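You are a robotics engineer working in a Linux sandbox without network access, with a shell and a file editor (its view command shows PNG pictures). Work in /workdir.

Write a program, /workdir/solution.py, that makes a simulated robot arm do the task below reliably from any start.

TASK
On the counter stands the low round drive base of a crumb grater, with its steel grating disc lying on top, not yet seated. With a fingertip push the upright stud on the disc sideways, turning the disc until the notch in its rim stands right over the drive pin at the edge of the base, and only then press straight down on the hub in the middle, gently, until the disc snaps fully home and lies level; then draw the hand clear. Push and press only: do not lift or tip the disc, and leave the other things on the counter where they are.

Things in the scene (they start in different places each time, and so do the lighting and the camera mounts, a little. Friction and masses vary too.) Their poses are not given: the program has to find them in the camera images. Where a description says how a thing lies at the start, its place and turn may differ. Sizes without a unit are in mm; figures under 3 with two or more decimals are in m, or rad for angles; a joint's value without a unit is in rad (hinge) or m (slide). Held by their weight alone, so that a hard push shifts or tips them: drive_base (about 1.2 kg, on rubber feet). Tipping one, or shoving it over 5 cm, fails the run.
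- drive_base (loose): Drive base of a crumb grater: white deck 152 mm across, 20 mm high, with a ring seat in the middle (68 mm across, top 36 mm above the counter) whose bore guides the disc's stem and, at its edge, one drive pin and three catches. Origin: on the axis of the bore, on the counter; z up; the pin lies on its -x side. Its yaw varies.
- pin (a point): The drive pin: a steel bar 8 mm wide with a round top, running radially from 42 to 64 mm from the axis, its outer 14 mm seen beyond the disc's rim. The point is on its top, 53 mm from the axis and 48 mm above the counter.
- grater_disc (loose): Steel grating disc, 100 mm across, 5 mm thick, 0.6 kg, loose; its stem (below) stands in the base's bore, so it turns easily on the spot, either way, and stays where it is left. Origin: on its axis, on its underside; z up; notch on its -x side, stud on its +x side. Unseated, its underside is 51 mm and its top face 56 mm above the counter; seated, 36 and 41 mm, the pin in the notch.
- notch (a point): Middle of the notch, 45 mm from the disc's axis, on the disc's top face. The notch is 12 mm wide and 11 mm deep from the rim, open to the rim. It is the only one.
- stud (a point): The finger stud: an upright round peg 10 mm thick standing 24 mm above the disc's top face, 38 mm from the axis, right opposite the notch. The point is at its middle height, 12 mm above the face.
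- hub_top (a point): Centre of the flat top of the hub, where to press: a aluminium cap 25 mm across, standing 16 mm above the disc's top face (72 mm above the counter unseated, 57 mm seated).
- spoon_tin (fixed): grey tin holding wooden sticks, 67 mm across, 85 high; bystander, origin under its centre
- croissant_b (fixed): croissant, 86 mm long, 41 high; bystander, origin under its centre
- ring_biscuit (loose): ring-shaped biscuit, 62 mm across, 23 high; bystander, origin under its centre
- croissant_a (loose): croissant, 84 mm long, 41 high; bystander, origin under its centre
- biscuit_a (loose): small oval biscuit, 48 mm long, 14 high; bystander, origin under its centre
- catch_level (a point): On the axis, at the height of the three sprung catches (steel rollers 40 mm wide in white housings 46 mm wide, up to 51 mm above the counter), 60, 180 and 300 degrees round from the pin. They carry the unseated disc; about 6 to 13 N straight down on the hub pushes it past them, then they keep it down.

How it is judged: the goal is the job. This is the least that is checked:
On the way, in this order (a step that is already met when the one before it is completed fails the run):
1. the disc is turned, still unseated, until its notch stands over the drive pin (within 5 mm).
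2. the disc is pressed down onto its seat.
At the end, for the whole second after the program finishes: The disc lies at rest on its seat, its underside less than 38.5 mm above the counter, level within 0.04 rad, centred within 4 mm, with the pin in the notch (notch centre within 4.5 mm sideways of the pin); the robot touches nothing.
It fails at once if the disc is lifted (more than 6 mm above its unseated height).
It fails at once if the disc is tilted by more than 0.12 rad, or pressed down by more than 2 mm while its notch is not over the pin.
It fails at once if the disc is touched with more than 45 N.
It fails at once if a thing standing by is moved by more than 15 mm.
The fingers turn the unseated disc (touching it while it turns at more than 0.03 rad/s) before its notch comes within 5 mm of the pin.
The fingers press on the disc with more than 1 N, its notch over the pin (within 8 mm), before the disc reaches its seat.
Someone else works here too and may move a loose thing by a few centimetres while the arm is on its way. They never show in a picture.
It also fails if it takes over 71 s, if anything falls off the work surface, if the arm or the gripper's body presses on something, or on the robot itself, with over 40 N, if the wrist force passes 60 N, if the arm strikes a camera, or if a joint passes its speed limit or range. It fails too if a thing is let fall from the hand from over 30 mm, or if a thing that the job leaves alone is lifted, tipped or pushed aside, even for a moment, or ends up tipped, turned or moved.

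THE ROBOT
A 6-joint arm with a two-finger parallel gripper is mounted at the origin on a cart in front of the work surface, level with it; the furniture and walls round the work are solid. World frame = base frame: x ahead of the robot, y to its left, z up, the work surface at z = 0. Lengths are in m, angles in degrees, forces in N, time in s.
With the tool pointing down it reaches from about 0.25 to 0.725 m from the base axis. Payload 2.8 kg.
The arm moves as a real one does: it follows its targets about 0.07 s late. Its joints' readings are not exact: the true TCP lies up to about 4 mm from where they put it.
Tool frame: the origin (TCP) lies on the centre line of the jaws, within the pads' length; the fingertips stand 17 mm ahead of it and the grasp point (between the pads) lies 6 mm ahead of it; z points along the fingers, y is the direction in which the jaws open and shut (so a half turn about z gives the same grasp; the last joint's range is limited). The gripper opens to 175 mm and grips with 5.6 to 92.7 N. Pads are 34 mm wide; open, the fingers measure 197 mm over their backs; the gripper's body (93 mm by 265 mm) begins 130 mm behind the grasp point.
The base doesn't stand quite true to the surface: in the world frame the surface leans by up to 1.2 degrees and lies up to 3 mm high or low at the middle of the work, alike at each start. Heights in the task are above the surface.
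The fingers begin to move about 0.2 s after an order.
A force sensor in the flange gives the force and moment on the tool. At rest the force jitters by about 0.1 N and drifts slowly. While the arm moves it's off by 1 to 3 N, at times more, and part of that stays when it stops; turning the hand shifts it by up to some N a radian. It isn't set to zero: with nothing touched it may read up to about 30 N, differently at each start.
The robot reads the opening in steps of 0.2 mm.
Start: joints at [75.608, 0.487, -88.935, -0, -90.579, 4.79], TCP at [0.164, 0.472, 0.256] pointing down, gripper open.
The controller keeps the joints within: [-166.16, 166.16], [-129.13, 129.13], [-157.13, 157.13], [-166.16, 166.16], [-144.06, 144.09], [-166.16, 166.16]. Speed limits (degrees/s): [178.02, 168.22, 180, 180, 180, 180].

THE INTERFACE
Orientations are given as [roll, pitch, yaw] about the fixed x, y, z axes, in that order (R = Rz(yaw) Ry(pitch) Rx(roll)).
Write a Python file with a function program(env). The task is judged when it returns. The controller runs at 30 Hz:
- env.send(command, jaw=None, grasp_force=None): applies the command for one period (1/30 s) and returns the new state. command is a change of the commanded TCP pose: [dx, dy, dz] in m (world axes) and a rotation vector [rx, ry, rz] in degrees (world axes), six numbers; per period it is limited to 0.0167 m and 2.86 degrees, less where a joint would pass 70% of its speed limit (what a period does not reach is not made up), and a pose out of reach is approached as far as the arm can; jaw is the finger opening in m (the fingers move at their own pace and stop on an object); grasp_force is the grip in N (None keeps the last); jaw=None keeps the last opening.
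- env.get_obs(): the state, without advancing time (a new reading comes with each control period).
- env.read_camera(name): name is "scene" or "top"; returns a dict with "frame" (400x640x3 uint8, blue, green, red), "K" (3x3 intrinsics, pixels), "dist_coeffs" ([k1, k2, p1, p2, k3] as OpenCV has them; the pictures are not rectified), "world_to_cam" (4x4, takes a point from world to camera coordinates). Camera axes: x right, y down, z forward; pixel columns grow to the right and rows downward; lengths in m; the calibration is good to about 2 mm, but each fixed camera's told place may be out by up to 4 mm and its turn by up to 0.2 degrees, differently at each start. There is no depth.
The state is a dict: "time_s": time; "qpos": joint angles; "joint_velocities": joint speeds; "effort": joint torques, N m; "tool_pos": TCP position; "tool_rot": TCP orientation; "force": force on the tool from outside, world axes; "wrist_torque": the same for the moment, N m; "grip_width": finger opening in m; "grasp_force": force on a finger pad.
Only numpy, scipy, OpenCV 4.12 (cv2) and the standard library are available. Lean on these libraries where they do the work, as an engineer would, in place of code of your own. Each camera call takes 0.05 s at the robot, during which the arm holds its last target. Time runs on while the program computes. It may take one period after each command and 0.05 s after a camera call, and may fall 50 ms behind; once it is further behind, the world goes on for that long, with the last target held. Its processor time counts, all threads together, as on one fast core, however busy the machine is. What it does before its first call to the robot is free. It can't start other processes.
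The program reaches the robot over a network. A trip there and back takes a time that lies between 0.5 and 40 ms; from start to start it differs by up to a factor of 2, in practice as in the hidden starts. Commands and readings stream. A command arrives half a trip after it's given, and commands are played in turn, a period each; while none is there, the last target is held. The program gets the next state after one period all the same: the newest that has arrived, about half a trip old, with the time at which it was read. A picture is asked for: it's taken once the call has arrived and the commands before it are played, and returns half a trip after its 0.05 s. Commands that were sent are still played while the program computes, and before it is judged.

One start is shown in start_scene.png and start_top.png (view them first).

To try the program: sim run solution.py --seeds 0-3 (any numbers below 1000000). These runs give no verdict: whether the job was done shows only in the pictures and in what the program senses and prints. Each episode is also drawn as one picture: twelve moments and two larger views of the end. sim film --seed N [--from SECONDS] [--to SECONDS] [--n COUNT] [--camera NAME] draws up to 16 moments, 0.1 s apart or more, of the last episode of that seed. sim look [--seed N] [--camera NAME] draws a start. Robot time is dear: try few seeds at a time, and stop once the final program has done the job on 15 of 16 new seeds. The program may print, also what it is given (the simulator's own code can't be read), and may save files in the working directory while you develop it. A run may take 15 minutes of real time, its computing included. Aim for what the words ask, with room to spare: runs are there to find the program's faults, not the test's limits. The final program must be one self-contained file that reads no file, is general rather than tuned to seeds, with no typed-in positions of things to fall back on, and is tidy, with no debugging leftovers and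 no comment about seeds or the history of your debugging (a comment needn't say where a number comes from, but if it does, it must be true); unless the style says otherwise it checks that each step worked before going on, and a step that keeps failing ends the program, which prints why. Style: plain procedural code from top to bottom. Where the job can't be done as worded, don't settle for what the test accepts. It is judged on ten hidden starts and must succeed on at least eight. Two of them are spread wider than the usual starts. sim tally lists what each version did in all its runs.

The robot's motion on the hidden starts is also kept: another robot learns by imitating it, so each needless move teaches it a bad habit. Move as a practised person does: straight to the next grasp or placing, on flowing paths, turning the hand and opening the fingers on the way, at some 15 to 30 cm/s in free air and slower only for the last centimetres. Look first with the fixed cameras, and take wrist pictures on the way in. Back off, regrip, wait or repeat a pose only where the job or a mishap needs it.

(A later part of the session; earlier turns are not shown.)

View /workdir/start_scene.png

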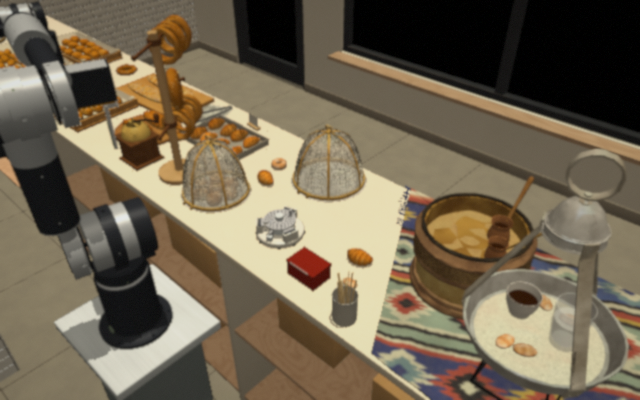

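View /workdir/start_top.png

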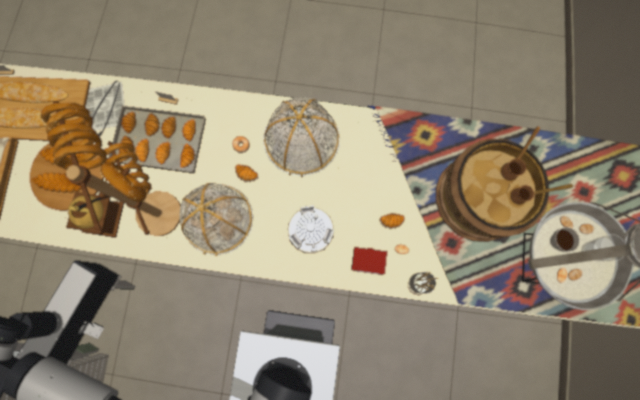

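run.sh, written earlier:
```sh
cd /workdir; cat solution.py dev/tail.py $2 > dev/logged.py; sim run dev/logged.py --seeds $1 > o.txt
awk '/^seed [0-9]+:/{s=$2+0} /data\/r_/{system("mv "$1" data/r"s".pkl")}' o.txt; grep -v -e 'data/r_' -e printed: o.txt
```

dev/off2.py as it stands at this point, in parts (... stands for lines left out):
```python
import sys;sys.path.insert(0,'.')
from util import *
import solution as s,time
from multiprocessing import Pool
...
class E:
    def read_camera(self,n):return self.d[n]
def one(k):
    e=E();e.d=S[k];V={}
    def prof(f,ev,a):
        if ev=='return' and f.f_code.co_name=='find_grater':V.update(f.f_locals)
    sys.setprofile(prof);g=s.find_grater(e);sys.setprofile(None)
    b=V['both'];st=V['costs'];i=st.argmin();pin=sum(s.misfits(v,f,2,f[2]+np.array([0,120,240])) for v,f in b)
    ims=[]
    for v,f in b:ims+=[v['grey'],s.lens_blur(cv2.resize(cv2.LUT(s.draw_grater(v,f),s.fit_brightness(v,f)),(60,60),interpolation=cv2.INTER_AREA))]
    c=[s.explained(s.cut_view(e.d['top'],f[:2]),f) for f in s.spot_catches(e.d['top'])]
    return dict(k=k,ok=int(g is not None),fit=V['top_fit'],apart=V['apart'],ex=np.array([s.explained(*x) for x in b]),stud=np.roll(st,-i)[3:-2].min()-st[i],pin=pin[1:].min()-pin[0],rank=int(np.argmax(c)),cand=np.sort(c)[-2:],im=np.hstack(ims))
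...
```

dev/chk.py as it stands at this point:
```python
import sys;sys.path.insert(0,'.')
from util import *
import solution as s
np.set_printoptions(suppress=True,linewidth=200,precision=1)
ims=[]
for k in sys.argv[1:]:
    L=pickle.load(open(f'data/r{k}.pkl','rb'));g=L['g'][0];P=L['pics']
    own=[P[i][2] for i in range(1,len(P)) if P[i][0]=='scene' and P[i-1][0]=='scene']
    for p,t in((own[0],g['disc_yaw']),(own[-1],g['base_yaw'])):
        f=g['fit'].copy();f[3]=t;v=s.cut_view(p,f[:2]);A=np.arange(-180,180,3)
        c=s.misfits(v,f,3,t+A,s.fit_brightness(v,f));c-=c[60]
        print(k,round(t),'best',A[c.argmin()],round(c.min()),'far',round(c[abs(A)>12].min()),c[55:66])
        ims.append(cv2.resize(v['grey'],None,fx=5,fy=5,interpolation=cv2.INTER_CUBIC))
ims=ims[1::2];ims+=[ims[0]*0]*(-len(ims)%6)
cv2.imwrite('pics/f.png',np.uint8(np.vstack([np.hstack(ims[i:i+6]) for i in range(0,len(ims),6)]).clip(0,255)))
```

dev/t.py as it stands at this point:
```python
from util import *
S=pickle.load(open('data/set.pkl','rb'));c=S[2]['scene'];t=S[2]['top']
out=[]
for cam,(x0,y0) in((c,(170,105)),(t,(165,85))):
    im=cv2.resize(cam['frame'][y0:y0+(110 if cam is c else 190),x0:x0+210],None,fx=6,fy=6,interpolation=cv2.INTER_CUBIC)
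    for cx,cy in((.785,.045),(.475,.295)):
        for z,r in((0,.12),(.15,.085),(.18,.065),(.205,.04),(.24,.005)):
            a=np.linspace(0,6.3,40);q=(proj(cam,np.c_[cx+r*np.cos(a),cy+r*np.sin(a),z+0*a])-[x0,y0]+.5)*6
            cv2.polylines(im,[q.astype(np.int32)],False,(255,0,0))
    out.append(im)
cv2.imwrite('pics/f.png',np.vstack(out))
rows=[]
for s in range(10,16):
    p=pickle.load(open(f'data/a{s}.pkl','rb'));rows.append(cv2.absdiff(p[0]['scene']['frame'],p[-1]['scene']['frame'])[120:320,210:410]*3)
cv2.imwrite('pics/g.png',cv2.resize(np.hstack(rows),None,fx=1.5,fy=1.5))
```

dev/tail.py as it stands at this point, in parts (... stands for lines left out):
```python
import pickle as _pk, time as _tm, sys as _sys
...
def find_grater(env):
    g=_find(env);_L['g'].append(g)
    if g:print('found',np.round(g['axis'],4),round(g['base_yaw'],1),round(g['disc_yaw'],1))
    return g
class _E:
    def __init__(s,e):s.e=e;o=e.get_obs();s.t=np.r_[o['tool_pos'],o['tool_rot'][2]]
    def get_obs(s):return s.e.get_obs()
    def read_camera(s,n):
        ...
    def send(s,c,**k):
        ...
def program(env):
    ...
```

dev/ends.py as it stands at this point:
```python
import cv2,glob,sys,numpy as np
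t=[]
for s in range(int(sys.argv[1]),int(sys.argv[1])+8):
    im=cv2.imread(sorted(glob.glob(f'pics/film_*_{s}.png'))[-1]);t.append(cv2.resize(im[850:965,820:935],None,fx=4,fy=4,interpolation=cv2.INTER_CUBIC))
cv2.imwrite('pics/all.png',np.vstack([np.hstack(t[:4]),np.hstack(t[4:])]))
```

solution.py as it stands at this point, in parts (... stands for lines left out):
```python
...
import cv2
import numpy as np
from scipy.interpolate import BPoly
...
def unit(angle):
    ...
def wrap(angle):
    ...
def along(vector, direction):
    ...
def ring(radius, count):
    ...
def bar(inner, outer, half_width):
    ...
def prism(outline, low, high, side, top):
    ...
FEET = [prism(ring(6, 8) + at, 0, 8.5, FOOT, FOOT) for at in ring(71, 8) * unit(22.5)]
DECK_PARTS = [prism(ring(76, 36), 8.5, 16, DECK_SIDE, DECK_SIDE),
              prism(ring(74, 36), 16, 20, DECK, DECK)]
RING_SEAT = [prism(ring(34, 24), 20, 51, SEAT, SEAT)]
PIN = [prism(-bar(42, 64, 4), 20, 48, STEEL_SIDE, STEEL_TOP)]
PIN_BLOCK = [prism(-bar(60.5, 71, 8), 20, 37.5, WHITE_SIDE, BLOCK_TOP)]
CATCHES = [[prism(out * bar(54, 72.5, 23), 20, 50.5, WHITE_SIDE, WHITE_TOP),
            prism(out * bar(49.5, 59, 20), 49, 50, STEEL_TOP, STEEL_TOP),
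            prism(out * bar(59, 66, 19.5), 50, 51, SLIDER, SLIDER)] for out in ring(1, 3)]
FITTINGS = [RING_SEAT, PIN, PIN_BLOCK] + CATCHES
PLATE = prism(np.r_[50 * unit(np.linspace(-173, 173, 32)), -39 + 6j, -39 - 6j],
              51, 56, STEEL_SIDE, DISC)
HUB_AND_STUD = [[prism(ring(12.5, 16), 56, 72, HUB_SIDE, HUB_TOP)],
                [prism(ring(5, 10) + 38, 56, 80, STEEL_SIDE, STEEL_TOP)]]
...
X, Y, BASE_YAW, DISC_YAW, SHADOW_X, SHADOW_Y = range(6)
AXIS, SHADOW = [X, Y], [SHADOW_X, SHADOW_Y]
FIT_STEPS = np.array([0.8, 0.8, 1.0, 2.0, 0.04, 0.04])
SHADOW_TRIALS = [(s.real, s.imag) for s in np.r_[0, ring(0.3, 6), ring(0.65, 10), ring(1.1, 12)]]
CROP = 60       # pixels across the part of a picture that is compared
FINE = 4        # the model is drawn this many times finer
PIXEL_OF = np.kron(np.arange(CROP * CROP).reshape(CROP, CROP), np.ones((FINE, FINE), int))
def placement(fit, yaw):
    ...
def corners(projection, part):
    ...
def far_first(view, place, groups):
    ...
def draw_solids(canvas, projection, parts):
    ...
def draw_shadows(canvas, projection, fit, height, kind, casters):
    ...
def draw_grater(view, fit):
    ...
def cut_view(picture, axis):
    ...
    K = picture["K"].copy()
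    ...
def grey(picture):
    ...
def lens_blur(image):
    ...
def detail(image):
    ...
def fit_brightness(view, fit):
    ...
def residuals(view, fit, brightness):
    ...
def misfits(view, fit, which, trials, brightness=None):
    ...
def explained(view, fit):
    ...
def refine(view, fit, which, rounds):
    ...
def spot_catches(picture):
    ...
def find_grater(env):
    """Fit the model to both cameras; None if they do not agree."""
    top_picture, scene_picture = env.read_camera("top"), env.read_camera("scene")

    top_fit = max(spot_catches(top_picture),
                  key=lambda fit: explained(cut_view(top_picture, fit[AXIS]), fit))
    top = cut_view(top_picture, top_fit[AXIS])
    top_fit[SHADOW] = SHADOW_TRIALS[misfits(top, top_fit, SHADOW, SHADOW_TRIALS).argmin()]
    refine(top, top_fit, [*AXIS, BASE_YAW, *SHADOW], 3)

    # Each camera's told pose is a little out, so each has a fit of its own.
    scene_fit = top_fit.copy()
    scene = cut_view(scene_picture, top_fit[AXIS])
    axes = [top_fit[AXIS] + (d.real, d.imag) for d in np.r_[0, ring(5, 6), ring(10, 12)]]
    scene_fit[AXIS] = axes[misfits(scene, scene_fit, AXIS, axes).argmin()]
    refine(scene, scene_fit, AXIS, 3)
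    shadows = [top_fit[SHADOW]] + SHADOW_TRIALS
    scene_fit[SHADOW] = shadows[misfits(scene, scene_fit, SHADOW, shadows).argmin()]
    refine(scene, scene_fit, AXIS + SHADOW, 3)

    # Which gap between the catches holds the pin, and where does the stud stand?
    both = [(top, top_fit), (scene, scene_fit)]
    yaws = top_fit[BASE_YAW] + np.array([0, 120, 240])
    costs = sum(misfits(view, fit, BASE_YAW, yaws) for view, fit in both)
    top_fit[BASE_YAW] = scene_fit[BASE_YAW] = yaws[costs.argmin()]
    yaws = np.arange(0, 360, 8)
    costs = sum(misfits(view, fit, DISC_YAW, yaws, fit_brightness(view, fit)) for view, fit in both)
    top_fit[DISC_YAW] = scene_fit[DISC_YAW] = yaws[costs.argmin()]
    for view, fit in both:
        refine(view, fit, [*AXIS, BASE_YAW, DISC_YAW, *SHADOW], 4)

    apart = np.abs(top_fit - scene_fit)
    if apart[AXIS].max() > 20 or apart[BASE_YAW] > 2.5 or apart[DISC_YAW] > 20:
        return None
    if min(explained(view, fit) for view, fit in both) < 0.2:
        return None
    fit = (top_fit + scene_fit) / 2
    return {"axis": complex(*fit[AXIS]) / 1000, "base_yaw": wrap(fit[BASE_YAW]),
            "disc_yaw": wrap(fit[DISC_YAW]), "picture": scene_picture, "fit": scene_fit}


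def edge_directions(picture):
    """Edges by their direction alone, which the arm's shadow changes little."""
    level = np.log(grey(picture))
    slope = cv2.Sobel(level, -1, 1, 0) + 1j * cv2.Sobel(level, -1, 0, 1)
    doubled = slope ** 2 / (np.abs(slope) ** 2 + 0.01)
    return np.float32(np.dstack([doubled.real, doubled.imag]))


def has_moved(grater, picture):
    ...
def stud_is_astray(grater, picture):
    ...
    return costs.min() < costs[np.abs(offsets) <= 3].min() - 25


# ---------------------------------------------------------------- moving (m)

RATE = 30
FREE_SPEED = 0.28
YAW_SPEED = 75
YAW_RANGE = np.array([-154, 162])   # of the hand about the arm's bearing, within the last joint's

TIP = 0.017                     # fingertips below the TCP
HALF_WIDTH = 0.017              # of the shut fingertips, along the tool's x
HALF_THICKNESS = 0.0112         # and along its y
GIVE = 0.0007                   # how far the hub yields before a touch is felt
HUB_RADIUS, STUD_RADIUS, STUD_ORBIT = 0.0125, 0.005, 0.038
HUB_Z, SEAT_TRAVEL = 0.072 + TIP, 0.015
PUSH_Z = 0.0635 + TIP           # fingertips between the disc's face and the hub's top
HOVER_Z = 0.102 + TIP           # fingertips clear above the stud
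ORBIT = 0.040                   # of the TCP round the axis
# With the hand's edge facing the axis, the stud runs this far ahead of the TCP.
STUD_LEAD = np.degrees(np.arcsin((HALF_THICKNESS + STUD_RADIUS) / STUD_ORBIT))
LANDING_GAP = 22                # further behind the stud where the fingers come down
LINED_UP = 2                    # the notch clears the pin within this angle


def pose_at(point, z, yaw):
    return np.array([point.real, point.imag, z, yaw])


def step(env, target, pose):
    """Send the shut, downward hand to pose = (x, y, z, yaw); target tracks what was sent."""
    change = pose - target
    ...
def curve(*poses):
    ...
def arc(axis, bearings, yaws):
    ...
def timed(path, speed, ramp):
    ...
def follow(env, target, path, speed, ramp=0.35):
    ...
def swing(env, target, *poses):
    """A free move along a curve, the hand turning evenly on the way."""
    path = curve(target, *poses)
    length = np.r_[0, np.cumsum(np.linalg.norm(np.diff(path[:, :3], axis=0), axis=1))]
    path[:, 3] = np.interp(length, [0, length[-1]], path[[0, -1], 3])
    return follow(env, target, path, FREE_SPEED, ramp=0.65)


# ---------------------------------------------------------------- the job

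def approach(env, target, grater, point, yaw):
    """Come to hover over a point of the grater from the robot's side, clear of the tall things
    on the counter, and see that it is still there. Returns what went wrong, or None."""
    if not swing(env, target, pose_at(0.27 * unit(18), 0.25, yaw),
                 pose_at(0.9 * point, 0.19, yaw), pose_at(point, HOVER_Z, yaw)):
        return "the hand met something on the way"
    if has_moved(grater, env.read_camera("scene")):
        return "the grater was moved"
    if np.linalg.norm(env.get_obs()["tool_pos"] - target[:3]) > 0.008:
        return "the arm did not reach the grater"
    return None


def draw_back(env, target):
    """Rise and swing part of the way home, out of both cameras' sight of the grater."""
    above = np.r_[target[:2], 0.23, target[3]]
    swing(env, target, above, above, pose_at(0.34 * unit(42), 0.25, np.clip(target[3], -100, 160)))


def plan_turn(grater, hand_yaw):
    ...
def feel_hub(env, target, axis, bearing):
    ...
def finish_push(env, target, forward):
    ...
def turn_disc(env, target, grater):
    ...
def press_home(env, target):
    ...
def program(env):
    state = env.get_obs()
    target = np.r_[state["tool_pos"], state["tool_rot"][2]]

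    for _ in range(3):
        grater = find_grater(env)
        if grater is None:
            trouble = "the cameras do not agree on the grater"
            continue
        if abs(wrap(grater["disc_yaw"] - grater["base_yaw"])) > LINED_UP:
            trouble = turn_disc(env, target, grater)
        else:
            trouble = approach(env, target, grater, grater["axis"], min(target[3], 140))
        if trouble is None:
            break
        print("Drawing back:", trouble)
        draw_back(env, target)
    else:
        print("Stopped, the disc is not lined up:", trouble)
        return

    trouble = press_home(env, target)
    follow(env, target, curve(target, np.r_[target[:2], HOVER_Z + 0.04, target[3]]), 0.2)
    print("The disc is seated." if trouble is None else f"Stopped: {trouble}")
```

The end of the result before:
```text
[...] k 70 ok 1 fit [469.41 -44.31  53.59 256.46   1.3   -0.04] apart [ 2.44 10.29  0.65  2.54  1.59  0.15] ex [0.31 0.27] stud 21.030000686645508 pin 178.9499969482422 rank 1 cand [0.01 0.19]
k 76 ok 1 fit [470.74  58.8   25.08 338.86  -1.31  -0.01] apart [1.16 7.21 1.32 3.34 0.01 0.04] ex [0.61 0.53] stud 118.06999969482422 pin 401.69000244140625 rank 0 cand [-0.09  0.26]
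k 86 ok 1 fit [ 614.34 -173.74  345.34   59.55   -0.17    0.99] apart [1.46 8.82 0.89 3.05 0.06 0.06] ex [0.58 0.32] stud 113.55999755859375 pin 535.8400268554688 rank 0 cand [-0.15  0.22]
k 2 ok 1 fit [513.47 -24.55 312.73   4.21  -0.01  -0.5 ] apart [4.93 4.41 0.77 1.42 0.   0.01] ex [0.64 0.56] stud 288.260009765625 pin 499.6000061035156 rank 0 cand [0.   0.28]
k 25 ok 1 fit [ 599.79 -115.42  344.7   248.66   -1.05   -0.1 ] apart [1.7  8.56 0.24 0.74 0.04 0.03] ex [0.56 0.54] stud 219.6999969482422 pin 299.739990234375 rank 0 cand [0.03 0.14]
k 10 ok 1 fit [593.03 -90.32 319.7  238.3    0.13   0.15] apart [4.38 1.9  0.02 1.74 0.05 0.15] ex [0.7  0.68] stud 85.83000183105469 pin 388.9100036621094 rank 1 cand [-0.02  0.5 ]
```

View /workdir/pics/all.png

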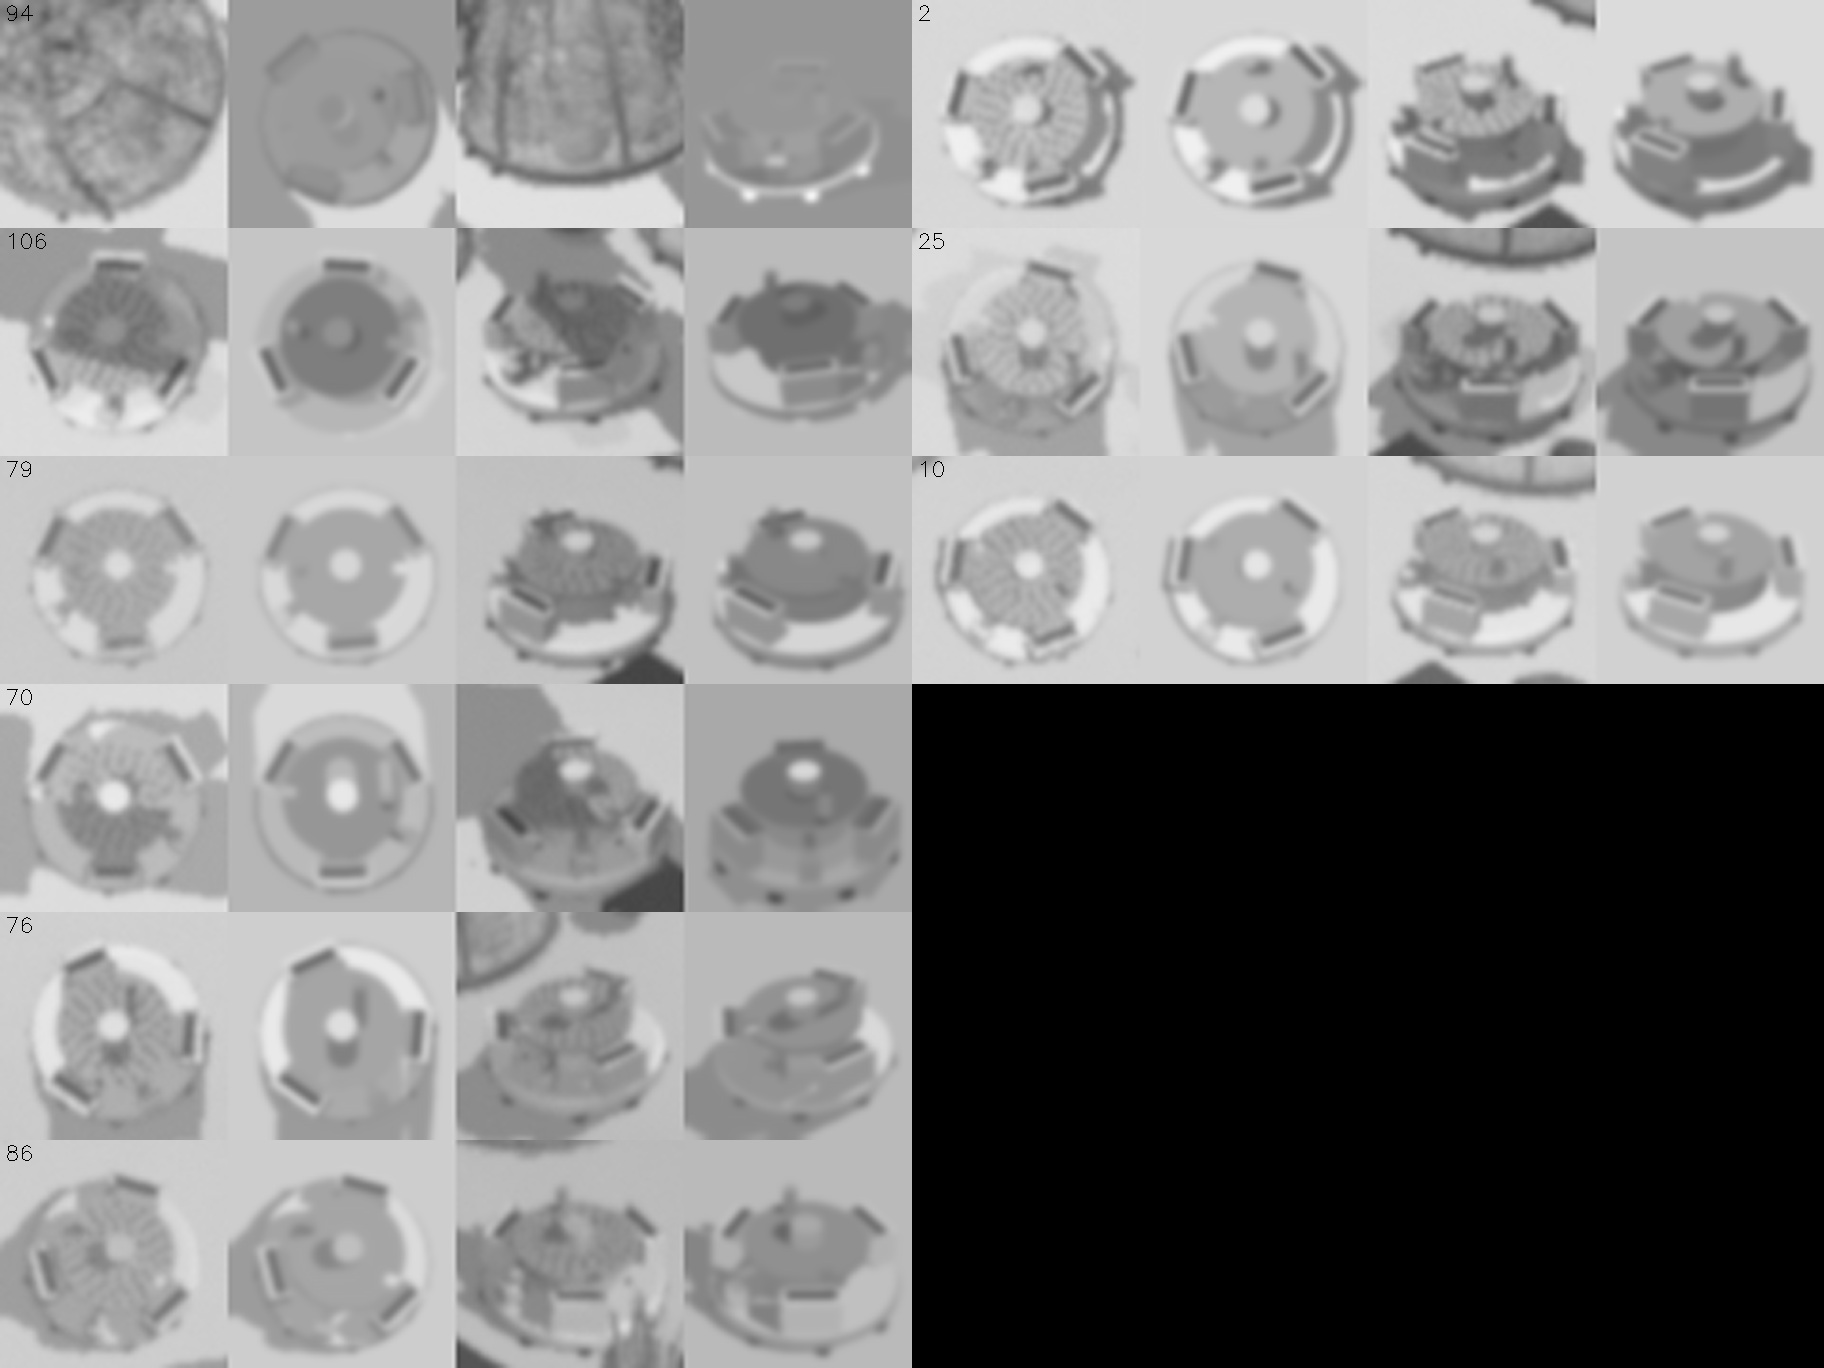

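```bash
cd /workdir; python3 - <<'E'
s=open('solution.py').read()
def rep(a,b):
    global s
    assert s.count(a)==1,a;s=s.replace(a,b)
rep('"""Fit the model to both cameras; None if they do not agree."""','''"""Fit the model to both cameras. The quality is the share of the detail that the fit
    explains, or 0 if the cameras disagree."""''')
rep('''    top_fit[DISC_YAW] = scene_fit[DISC_YAW] = yaws[costs.argmin()]
''','''    yaws = np.add.outer(yaws[costs.argsort()[:6]], [-2, 2]).ravel()
    costs = sum(misfits(view, fit, DISC_YAW, yaws) for view, fit in both)
    top_fit[DISC_YAW] = scene_fit[DISC_YAW] = yaws[costs.argmin()]
''')
a=s.index("    if apart[AXIS].max()");b=s.index("def edge_directions")
s=s[:a]+'''    agree = apart[AXIS].max() < 20 and apart[BASE_YAW] < 2.5 and apart[DISC_YAW] < 20
    fit = (top_fit + scene_fit) / 2
    return {"axis": complex(*fit[AXIS]) / 1000, "base_yaw": wrap(fit[BASE_YAW]),
            "disc_yaw": wrap(fit[DISC_YAW]), "picture": scene_picture, "fit": scene_fit,
            "quality": np.mean([explained(*pair) for pair in both]) if agree else 0}


'''+s[b:]
rep('''def approach(''','''def look(env, target):
    """Find the grater. The arm's own shadow can spoil the fit: then move it and look again."""
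    fits = [find_grater(env)]
    for lookout in LOOKOUTS:
        if fits[-1]["quality"] < GOOD_FIT and abs(lookout - complex(*target[:2])) > 0.01:
            swing(env, target, pose_at(lookout, 0.25, np.clip(target[3], -40, 160)))
            fits.append(find_grater(env))
    return max(fits, key=lambda grater: grater["quality"])


def approach(''')
rep("pose_at(0.34 * unit(42), 0.25,","pose_at(LOOKOUTS[0], 0.25,")
rep("within this angle\n","""within this angle
GOOD_FIT, USABLE_FIT = 0.4, 0.28
LOOKOUTS = [0.34 * unit(42), 0.4 * unit(100)]   # where the arm hides nothing from the cameras
""")
rep('''        grater = find_grater(env)
        if grater is None:
            trouble = "the cameras do not agree on the grater"
            continue
''','''        grater = look(env, target)
        if grater["quality"] < USABLE_FIT:
            print("Stopped: the grater cannot be made out in the pictures")
            return
''')
open('solution.py','w').write(s)
s=open('dev/off2.py').read()
rep("ok=int(g is not None)","ok=int(g['quality']>.4)");rep("np.roll(st,-i)[3:-2].min()","np.r_[st[abs(s.wrap(V['yaws']-V['yaws'][i]))>20],1e5].min()")
open('dev/off2.py','w').write(s)
E
OMP_NUM_THREADS=1 OPENBLAS_NUM_THREADS=1 python3 dev/off2.py | cut -c1-220
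sed -i "s/round(g\['disc_yaw'\],1))/round(g['disc_yaw'],1),'q',round(float(g['quality']),2))/" dev/tail.py; bash dev/run.sh 70,79,86,94,106
python3 - <<'E'
import pickle,cv2,numpy as np
rows=[]
for k in(70,94,106):
    P=[p['frame'][130:300,200:400] for n,_,p in pickle.load(open(f'data/r{k}.pkl','rb'))['pics'] if n=='top'][:3];rows.append(np.hstack(P+[P[0]*0]*(3-len(P))))
cv2.imwrite('pics/f.png',cv2.resize(np.vstack(rows),None,fx=2.2,fy=2.2))
E
```

View /workdir/pics/f.png

```text
92 of 95 yaw apart rms 0.35981038503861346
k 70 ok 0 fit [469.39 -44.04  53.58  59.27   1.29  -0.05] apart [ 2.08 10.18  0.55  2.42  1.63  0.26] ex [0.32 0.28] stud 8.539999961853027 pin 199.64999389648438 rank 1 cand [0.01 0.19]
k 94 ok 0 fit [464.08 272.98  43.02 290.41  -1.05  -0.57] apart [12.17  1.39  0.07  1.97  2.07  0.06] ex [0.06 0.1 ] stud 0.019999999552965164 pin 98.55000305175781 rank 7 cand [0.   0.02]
k 106 ok 0 fit [532.24  30.77 115.78 297.86  -0.03  -0.35] apart [3.18 7.43 0.56 2.57 1.07 0.29] ex [0.26 0.15] stud 3.6700000762939453 pin 170.72000122070312 rank 1 cand [0.03 0.06]
k 76 ok 1 fit [470.73  58.78  25.07 339.57  -1.31  -0.01] apart [1.07 7.2  1.44 2.83 0.   0.05] ex [0.61 0.53] stud 175.5500030517578 pin 409.9700012207031 rank 0 cand [-0.09  0.26]
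k 86 ok 1 fit [ 614.34 -173.69  345.39   59.74   -0.17    0.99] apart [1.36 8.89 0.79 2.88 0.05 0.07] ex [0.58 0.31] stud 169.25999450683594 pin 540.510009765625 rank 0 cand [-0.15  0.22]
k 2 ok 1 fit [513.47 -24.55 312.73   3.76  -0.02  -0.5 ] apart [4.87 4.4  0.73 0.95 0.   0.01] ex [0.63 0.56] stud 349.1700134277344 pin 500.4700012207031 rank 0 cand [0.   0.28]
k 25 ok 1 fit [ 599.83 -115.4   344.67  248.89   -1.05   -0.1 ] apart [1.8  8.66 0.21 0.36 0.03 0.04] ex [0.55 0.53] stud 294.1199951171875 pin 302.3500061035156 rank 0 cand [0.03 0.14]
k 10 ok 1 fit [592.97 -90.34 319.76 239.87   0.12   0.15] apart [4.44 1.91 0.1  0.18 0.05 0.15] ex [0.7  0.68] stud 146.3800048828125 pin 391.5899963378906 rank 1 cand [-0.02  0.5 ]
seed 70: ran (18.04 s, 1.88 s of it while the program computed)
  peaks (forces smoothed over 0.04 s; joint_speed as a share of its limit): {'wrist_N': 7.84, 'joint_speed': 0.44}
    found (0.4687-0.0414j) 53.5 -123.7 q 0.3
    found (0.4688-0.0414j) 53.2 81.8 q 0.34
    found (0.4688-0.0408j) 53.2 87.3 q 0.53
    The disc is seated.
seed 79: ran (13.36 s, 0.69 s of it while the program computed)
  peaks (forces smoothed over 0.04 s; joint_speed as a share of its limit): {'wrist_N': 7.26, 'joint_speed': 0.44}
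    found (0.5036-0.0428j) -53.4 91.1 q 0.67
    The disc is seated.
seed 86: ran (13.71 s, 0.55 s of it while the program computed)
  peaks (forces smoothed over 0.04 s; joint_speed as a share of its limit): {'wrist_N': 7.82, 'joint_speed': 0.42}
    found (0.6144-0.1722j) -14.4 60.8 q 0.46
    The disc is seated.
seed 94: ran (12.62 s, 0.43 s of it while the program computed)
  peaks (forces smoothed over 0.04 s; joint_speed as a share of its limit): {'wrist_N': 7.31, 'joint_speed': 0.44}
    found (0.5087-0.035j) -52.3 -118.2 q 0.41
    The disc is seated.
seed 106: ran (17.58 s, 1.63 s of it while the program computed)
  peaks (forces smoothed over 0.04 s; joint_speed as a share of its limit): {'wrist_N': 6.43, 'joint_speed': 0.47}
    found (0.5338+0.0345j) 116.1 -60.9 q 0.2
    found (0.5365+0.035j) -123.7 79.1 q 0.17
    found (0.5351+0.0335j) -4.4 82.5 q 0.29
    The disc is seated.
seed 70 drawn, picture: /workdir/pics/film_43_70.png
seed 79 drawn, picture: /workdir/pics/film_43_79.png
seed 86 drawn, picture: /workdir/pics/film_43_86.png
seed 94 drawn, picture: /workdir/pics/film_43_94.png
seed 106 drawn, picture: /workdir/pics/film_43_106.png
5 run
```

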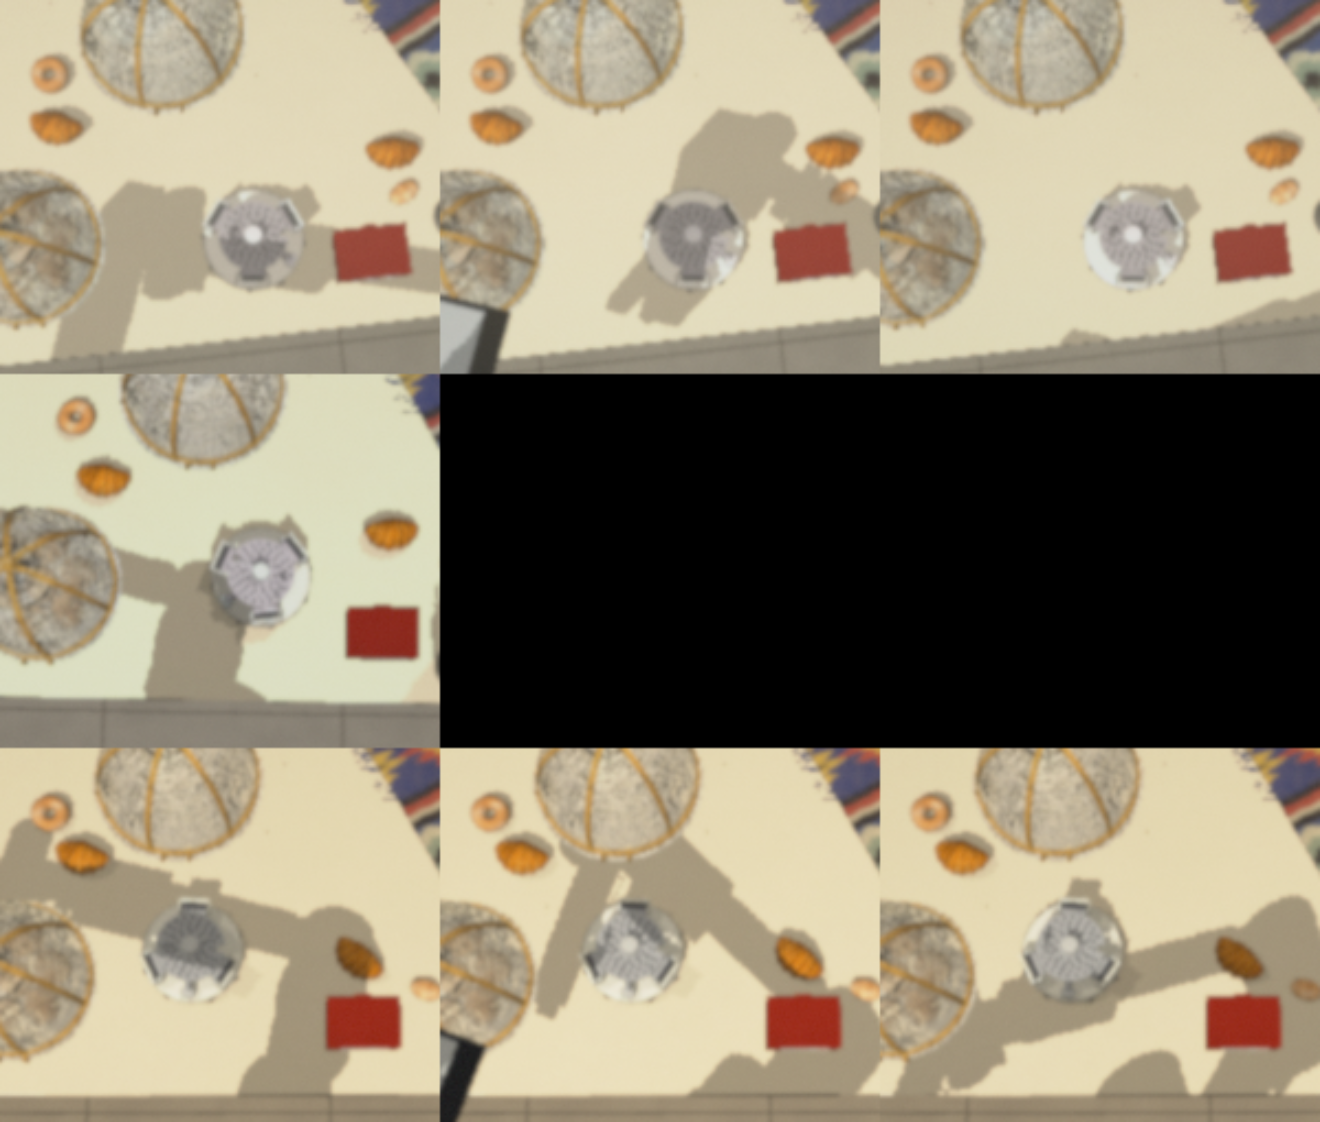

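```bash
cd /workdir; python3 - <<'E'
s=open('solution.py').read()
def rep(a,b):
    global s
    assert s.count(a)==1,a;s=s.replace(a,b)
a=s.index('def look(');b=s.index('def approach(')
s=s[:a]+'''def look(env, target):
    """Find the grater. The arm's own shadow can spoil the fit: then swing the arm away from
    the counter, look again and keep the better fit."""
    first = find_grater(env)
    if first["quality"] > GOOD_FIT:
        return first
    swing(env, target, pose_at(OUT_OF_LIGHT, 0.25, np.clip(target[3], -20, 160)))
    return max(first, find_grater(env), key=lambda grater: grater["quality"])


'''+s[b:]
rep("LOOKOUTS[0]","OUT_OF_SIGHT")
rep("LOOKOUTS = [0.34 * unit(42), 0.4 * unit(100)]   # where the arm hides nothing from the cameras","OUT_OF_SIGHT = 0.34 * unit(42)  # here the arm hides nothing from the cameras\nOUT_OF_LIGHT = 0.42 * unit(118)  # and here it is turned away from the counter")
rep("0.4, 0.28","0.4, 0.25")
rep("YAW_SPEED = 75\n","YAW_SPEED = 75\nMIN_REACH = 0.31                # keeps the gripper's body off the arm's column\n")
rep("    length = np.r_[0, np.cumsum(np.linalg","    path[:, :2] *= np.maximum(1, MIN_REACH / np.linalg.norm(path[:, :2], axis=1, keepdims=True))\n    length = np.r_[0, np.cumsum(np.linalg")
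rep("YAW_RANGE = np.array([-154, 162])   # of the hand about the arm's bearing, within the last joint's","YAW_RANGE = np.array([-154, 162])   # of the hand from the arm's bearing, as the last joint allows")
open('solution.py','w').write(s)
import numpy as np,solution as s
rng=np.random.default_rng(0)
class E:
    def send(e,c,**k):T.append(t.copy());return dict(force=np.zeros(3))
    def read_camera(e,n):pass
s.has_moved=lambda*a:True
W=[]
for i in range(600):
    g=dict(axis=complex(rng.uniform(.44,.66),rng.uniform(-.2,.11)),base_yaw=rng.uniform(-180,180),disc_yaw=rng.uniform(-180,180))
    s.find_grater=lambda e:dict(g,quality=rng.uniform(.3,.5))
    t=np.array([.164,.472,.255,70.8]);T=[]
    for _ in range(2):
        s.look(E(),t);se,b,y=s.plan_turn(g,t[3]);s.approach(E(),t,g,g['axis']+.04*s.unit(b[0]),y[0]);s.draw_back(E(),t)
    T=np.array(T);j=np.degrees(np.arctan2(T[:,1],T[:,0])+np.arcsin(.042/np.hypot(T[:,0],T[:,1])))-T[:,3];w=((.364+.411j)-T[:,0]-1j*T[:,1])/s.unit(T[:,3])
    W.append([abs(j).max(),abs(np.diff(j)).max()*30,-np.hypot(T[:,0],T[:,1]).min(),-np.hypot((abs(w.real)-.047).clip(0),(abs(w.imag)-.133).clip(0)).min()])
print('j6, j6 speed, -min radius, -stand gap',np.max(W,0).round(3))
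E
bash dev/run.sh 70,106
```

```text
j6, j6 speed, -min radius, -stand gap [ 1.59507e+02  9.47380e+01 -3.08000e-01 -3.00000e-02]
seed 70: ran (15.96 s, 0.83 s of it while the program computed)
  peaks (forces smoothed over 0.04 s; joint_speed as a share of its limit): {'wrist_N': 6.48, 'joint_speed': 0.44}
    found (0.4687-0.0414j) 53.5 -123.7 q 0.3
    found (0.4688-0.0408j) 53.0 87.1 q 0.53
    The disc is seated.
seed 106: ran (16.07 s, 1.11 s of it while the program computed)
  peaks (forces smoothed over 0.04 s; joint_speed as a share of its limit): {'wrist_N': 5.94, 'joint_speed': 0.41}
    found (0.5338+0.0345j) 116.1 -60.9 q 0.2
    found (0.5352+0.0347j) -4.5 84.4 q 0.48
    The disc is seated.
seed 70 drawn, picture: /workdir/pics/film_45_70.png
seed 106 drawn, picture: /workdir/pics/film_45_106.png
2 run
```

```bash
cd /workdir; rm pics/all.png; for r in 200-203 204-207 208-211 212-215; do sim run solution.py --seeds $r > o.txt; grep -v -e printed: -e drawn o.txt | sed 's/peaks (.*limit)://'; grep -q Stopped o.txt && break; done
python3 - <<'E'
import cv2,glob,numpy as np
t=[]
for s in range(200,216):
    f=glob.glob(f'pics/film_*_{s}.png');t.append(cv2.resize(cv2.imread(f[-1])[850:965,830:945],None,fx=4,fy=4,interpolation=cv2.INTER_CUBIC) if f else np.zeros((460,460,3),np.uint8))
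cv2.imwrite('pics/all.png',np.vstack([np.hstack(t[i:i+4]) for i in range(0,16,4)]))
E
sim tally
```

View /workdir/pics/all.png

```text
seed 200: ran (13.72 s, 0.66 s of it while the program computed)
   {'wrist_N': 6.68, 'joint_speed': 0.45}
    The disc is seated.
seed 201: ran (14.62 s, 0.68 s of it while the program computed)
   {'wrist_N': 7.53, 'joint_speed': 0.45}
    The disc is seated.
seed 202: ran (13.37 s, 0.6 s of it while the program computed)
   {'wrist_N': 6.06, 'joint_speed': 0.41}
    The disc is seated.
seed 203: ran (13.87 s, 0.39 s of it while the program computed)
   {'wrist_N': 7.55, 'joint_speed': 0.48}
    The disc is seated.
4 run
seed 204: ran (12.93 s, 0.81 s of it while the program computed)
   {'wrist_N': 7.37, 'joint_speed': 0.42}
    The disc is seated.
seed 205: ran (16.75 s, 1.37 s of it while the program computed)
   {'wrist_N': 6.4, 'joint_speed': 0.4}
    The disc is seated.
seed 206: ran (14.01 s, 0.71 s of it while the program computed)
   {'wrist_N': 6.21, 'joint_speed': 0.42}
    The disc is seated.
seed 207: ran (12.9 s, 0.76 s of it while the program computed)
   {'wrist_N': 7.12, 'joint_speed': 0.45}
    The disc is seated.
4 run
seed 208: ran (12.75 s, 0.82 s of it while the program computed)
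   {'wrist_N': 8.27, 'joint_speed': 0.42}
    The disc is seated.
seed 209: ran (13.86 s, 0.42 s of it while the program computed)
   {'wrist_N': 5.97, 'joint_speed': 0.45}
    The disc is seated.
seed 210: ran (19.72 s, 1.24 s of it while the program computed)
   {'wrist_N': 7.24, 'joint_speed': 0.45}
    Drawing back: the stud did not end opposite the pin
    The disc is seated.
seed 211: ran (13.74 s, 0.44 s of it while the program computed)
   {'wrist_N': 8.04, 'joint_speed': 0.45}
    The disc is seated.
4 run
seed 212: ran (14.57 s, 0.44 s of it while the program computed)
   {'wrist_N': 9.01, 'joint_speed': 0.44}
    The disc is seated.
seed 213: ran (11.86 s, 0.57 s of it while the program computed)
   {'wrist_N': 7.35, 'joint_speed': 0.41}
    The disc is seated.
seed 214: ran (12.76 s, 0.56 s of it while the program computed)
   {'wrist_N': 8.67, 'joint_speed': 0.44}
    The disc is seated.
seed 215: ran (14.5 s, 0.42 s of it while the program computed)
   {'wrist_N': 5.7, 'joint_speed': 0.44}
    The disc is seated.
4 run
versions 1-1: 4 runs
version 2, dev/ex1.py: 1 runs, on seeds 2; peak wrist force 33 N, highest fall 0 mm, largest shift of a thing to be left alone 0 mm
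version 3, dev/ex1.py: 1 runs, on seeds 2; peak wrist force 10 N, highest fall 0 mm, largest shift of a thing to be left alone 0 mm
version 4, dev/ex2.py: 6 runs, on seeds 10-15; peak wrist force 6 N, highest fall 0 mm, largest shift of a thing to be left alone 0 mm
version 5, dev/logged.py: 4 runs, on seeds 0-3; peak wrist force 18 N, highest fall 3 mm, largest shift of a thing to be left alone 0 mm
version 6, dev/logged.py: 6 runs, on seeds 0,3,14,20,29,41; peak wrist force 8 N, highest fall 3 mm, largest shift of a thing to be left alone 0 mm
version 7, dev/logged.py: 1 runs, on seeds 45; peak wrist force 6 N, highest fall 2 mm, largest shift of a thing to be left alone 0 mm
version 8, dev/logged.py: 6 runs, on seeds 11,23-24,37-38,48; peak wrist force 7 N, highest fall 3 mm, largest shift of a thing to be left alone 0 mm
version 9, solution.py: 8 runs, on seeds 100-107; peak wrist force 8 N, highest fall 3 mm, largest shift of a thing to be left alone 0 mm
version 10, dev/logged.py: 1 runs, on seeds 106; peak wrist force 0 N, highest fall 0 mm, largest shift of a thing to be left alone 0 mm
version 11, dev/logged.py: 5 runs, on seeds 70,79,86,94,106; peak wrist force 8 N, highest fall 2 mm, largest shift of a thing to be left alone 0 mm
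version 12, dev/logged.py: 2 runs, on seeds 70,106; peak wrist force 6 N, highest fall 3 mm, largest shift of a thing to be left alone 0 mm
version 13, solution.py as it stands: 16 runs, on seeds 200-215; peak wrist force 9 N, highest fall 3 mm, largest shift of a thing to be left alone 0 mm
```

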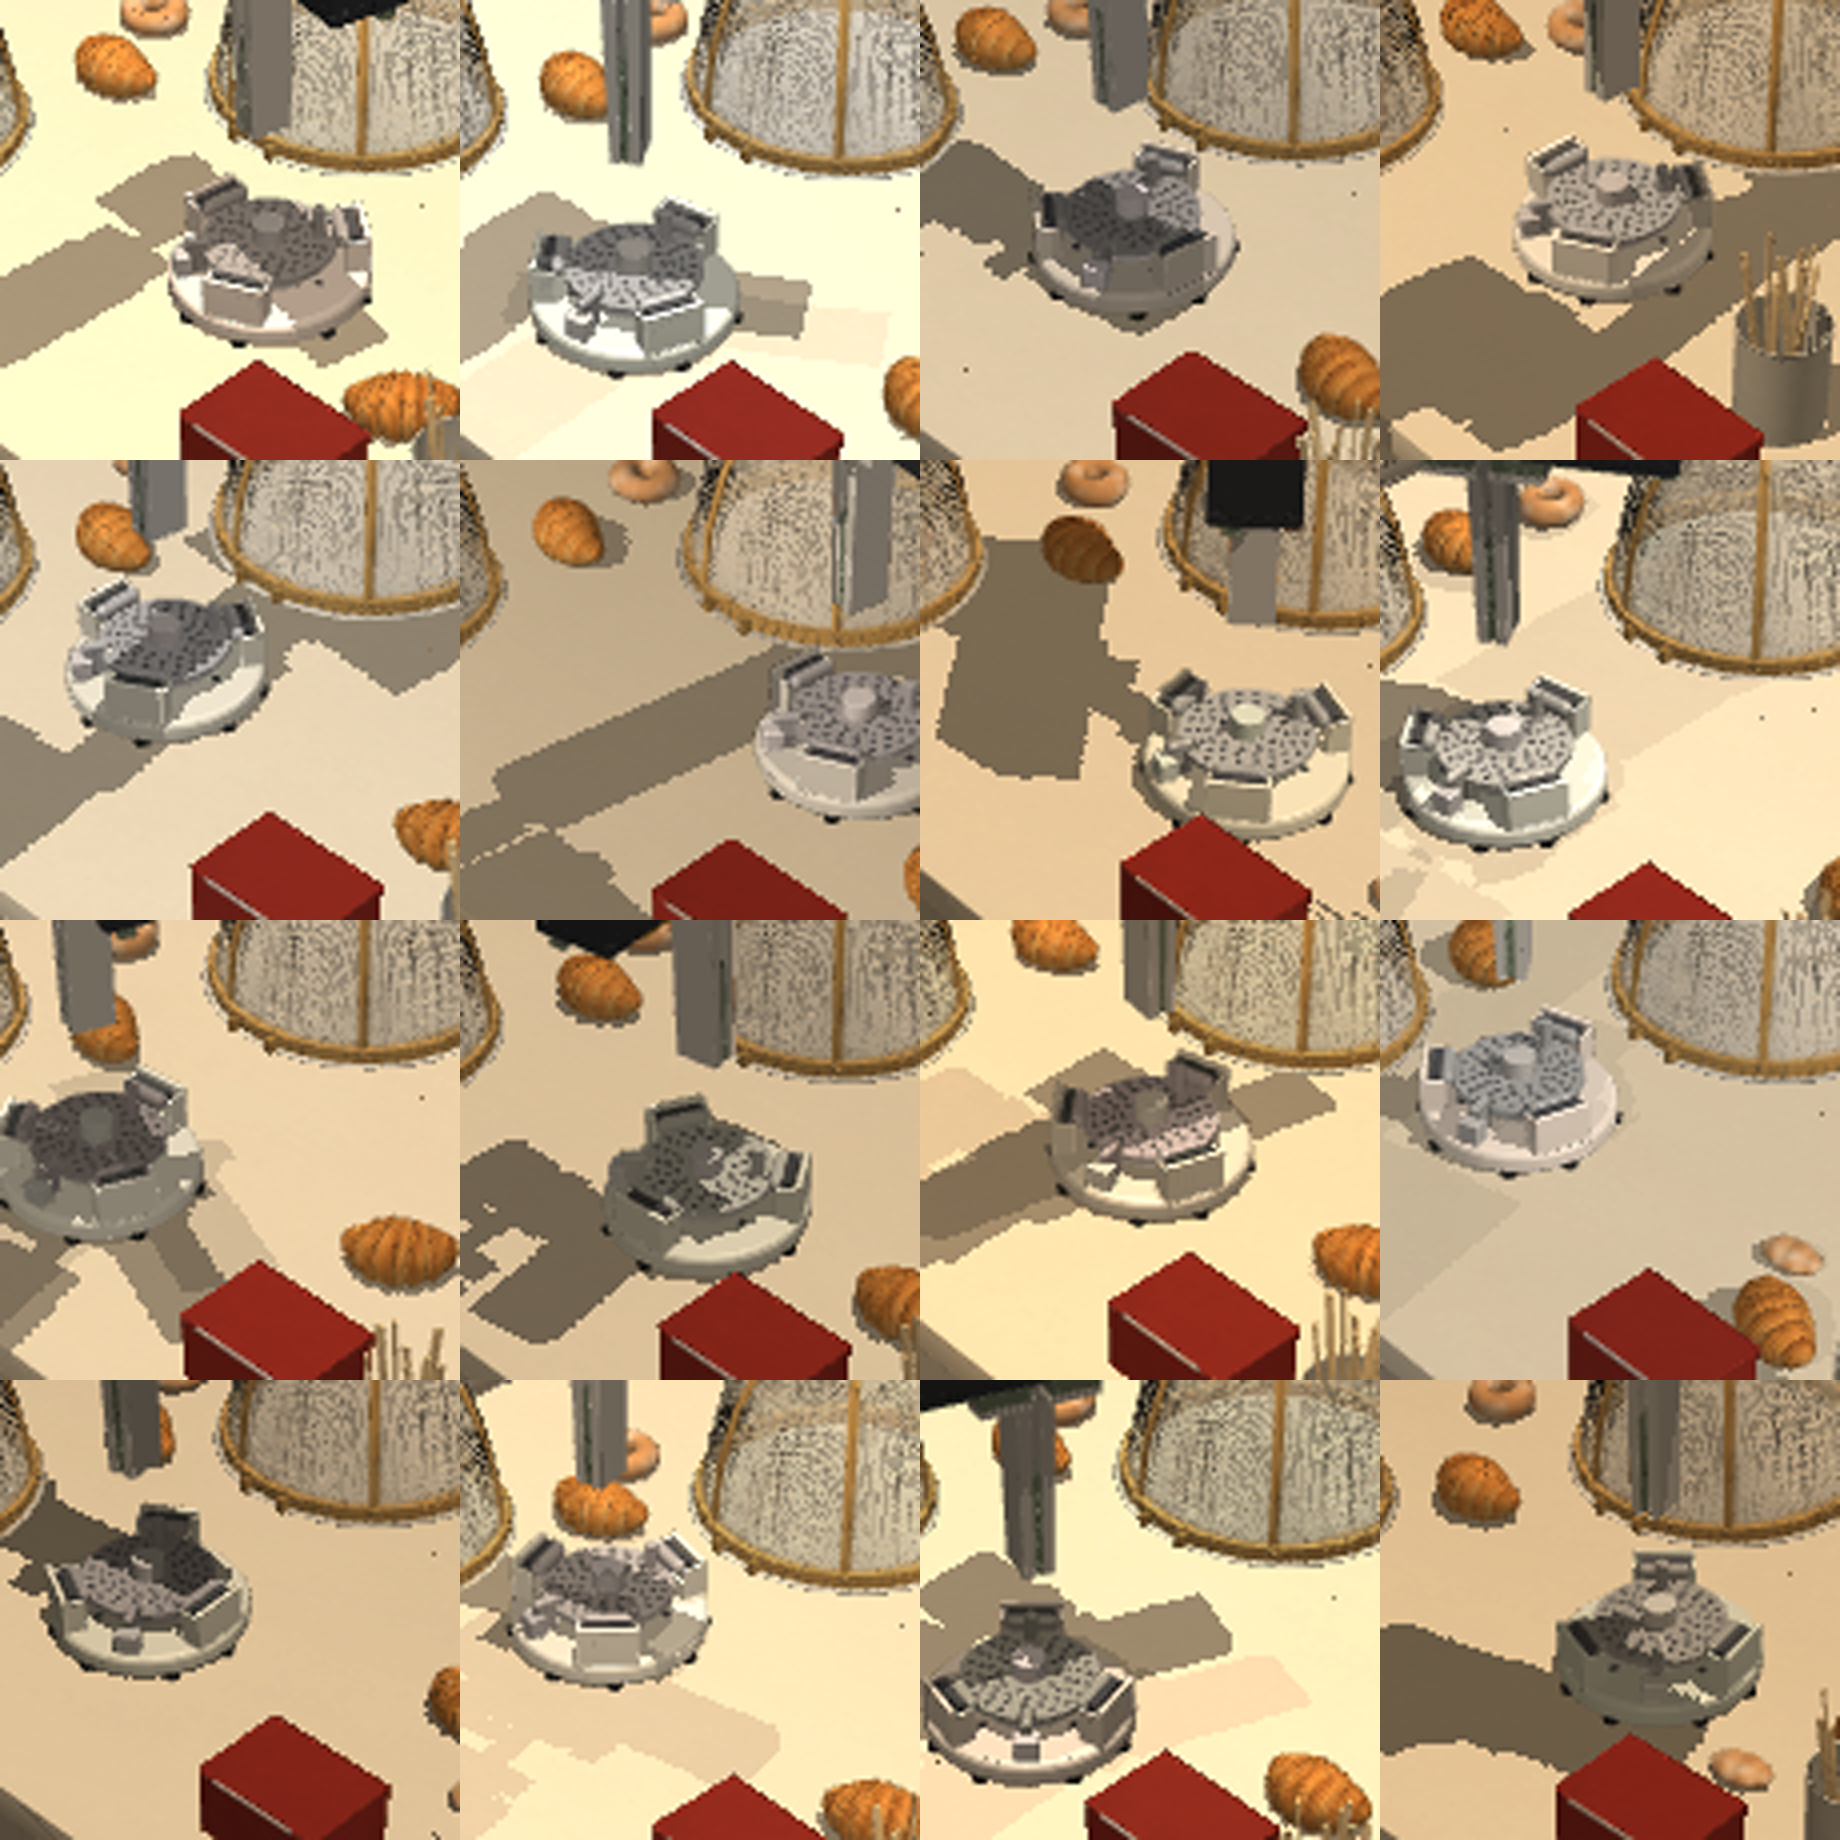

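```bash
cd /workdir; python3 -c "
import cv2,glob,numpy as np
cv2.imwrite('pics/f.png',np.vstack([cv2.imread(glob.glob(f'pics/film_*_{s}.png')[0])[:675] for s in(205,210)]))"; grep -nE "seed|pickle|open\(|print\(" solution.py; wc -l solution.py
```

View /workdir/pics/f.png

```text
535:            print("Stopped: the grater cannot be made out in the pictures")
543:        print("Drawing back:", trouble)
546:        print("Stopped, the disc is not lined up:", trouble)
551:    print("The disc is seated." if trouble is None else f"Stopped: {trouble}")
551 solution.py
```

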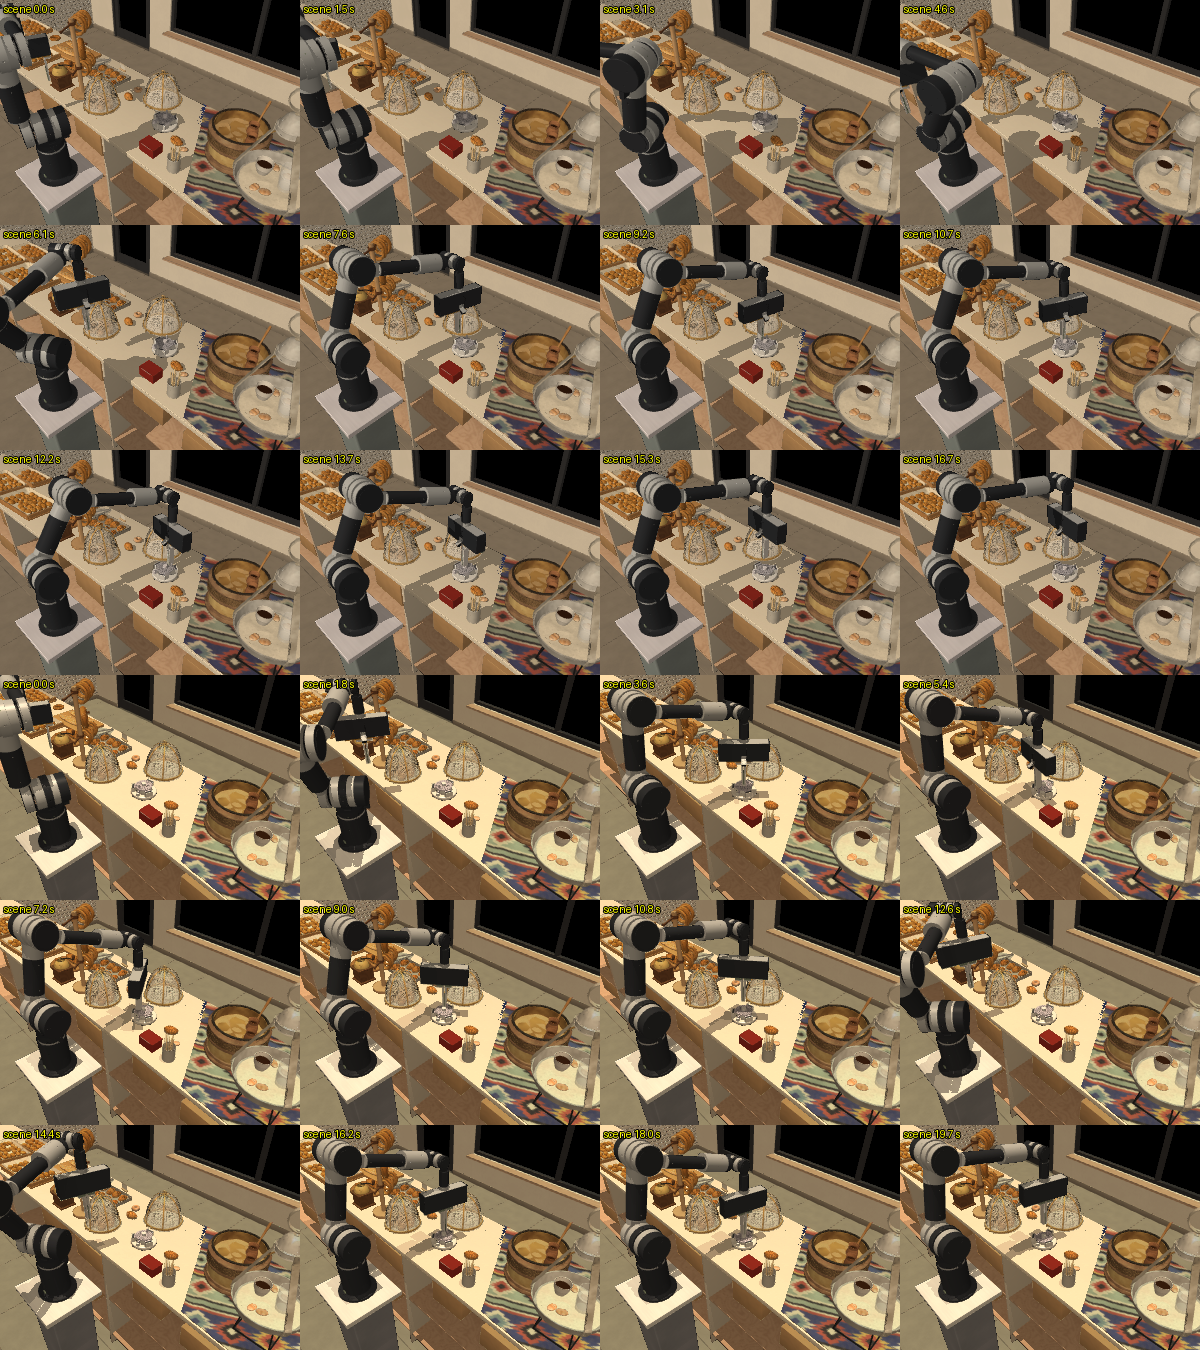

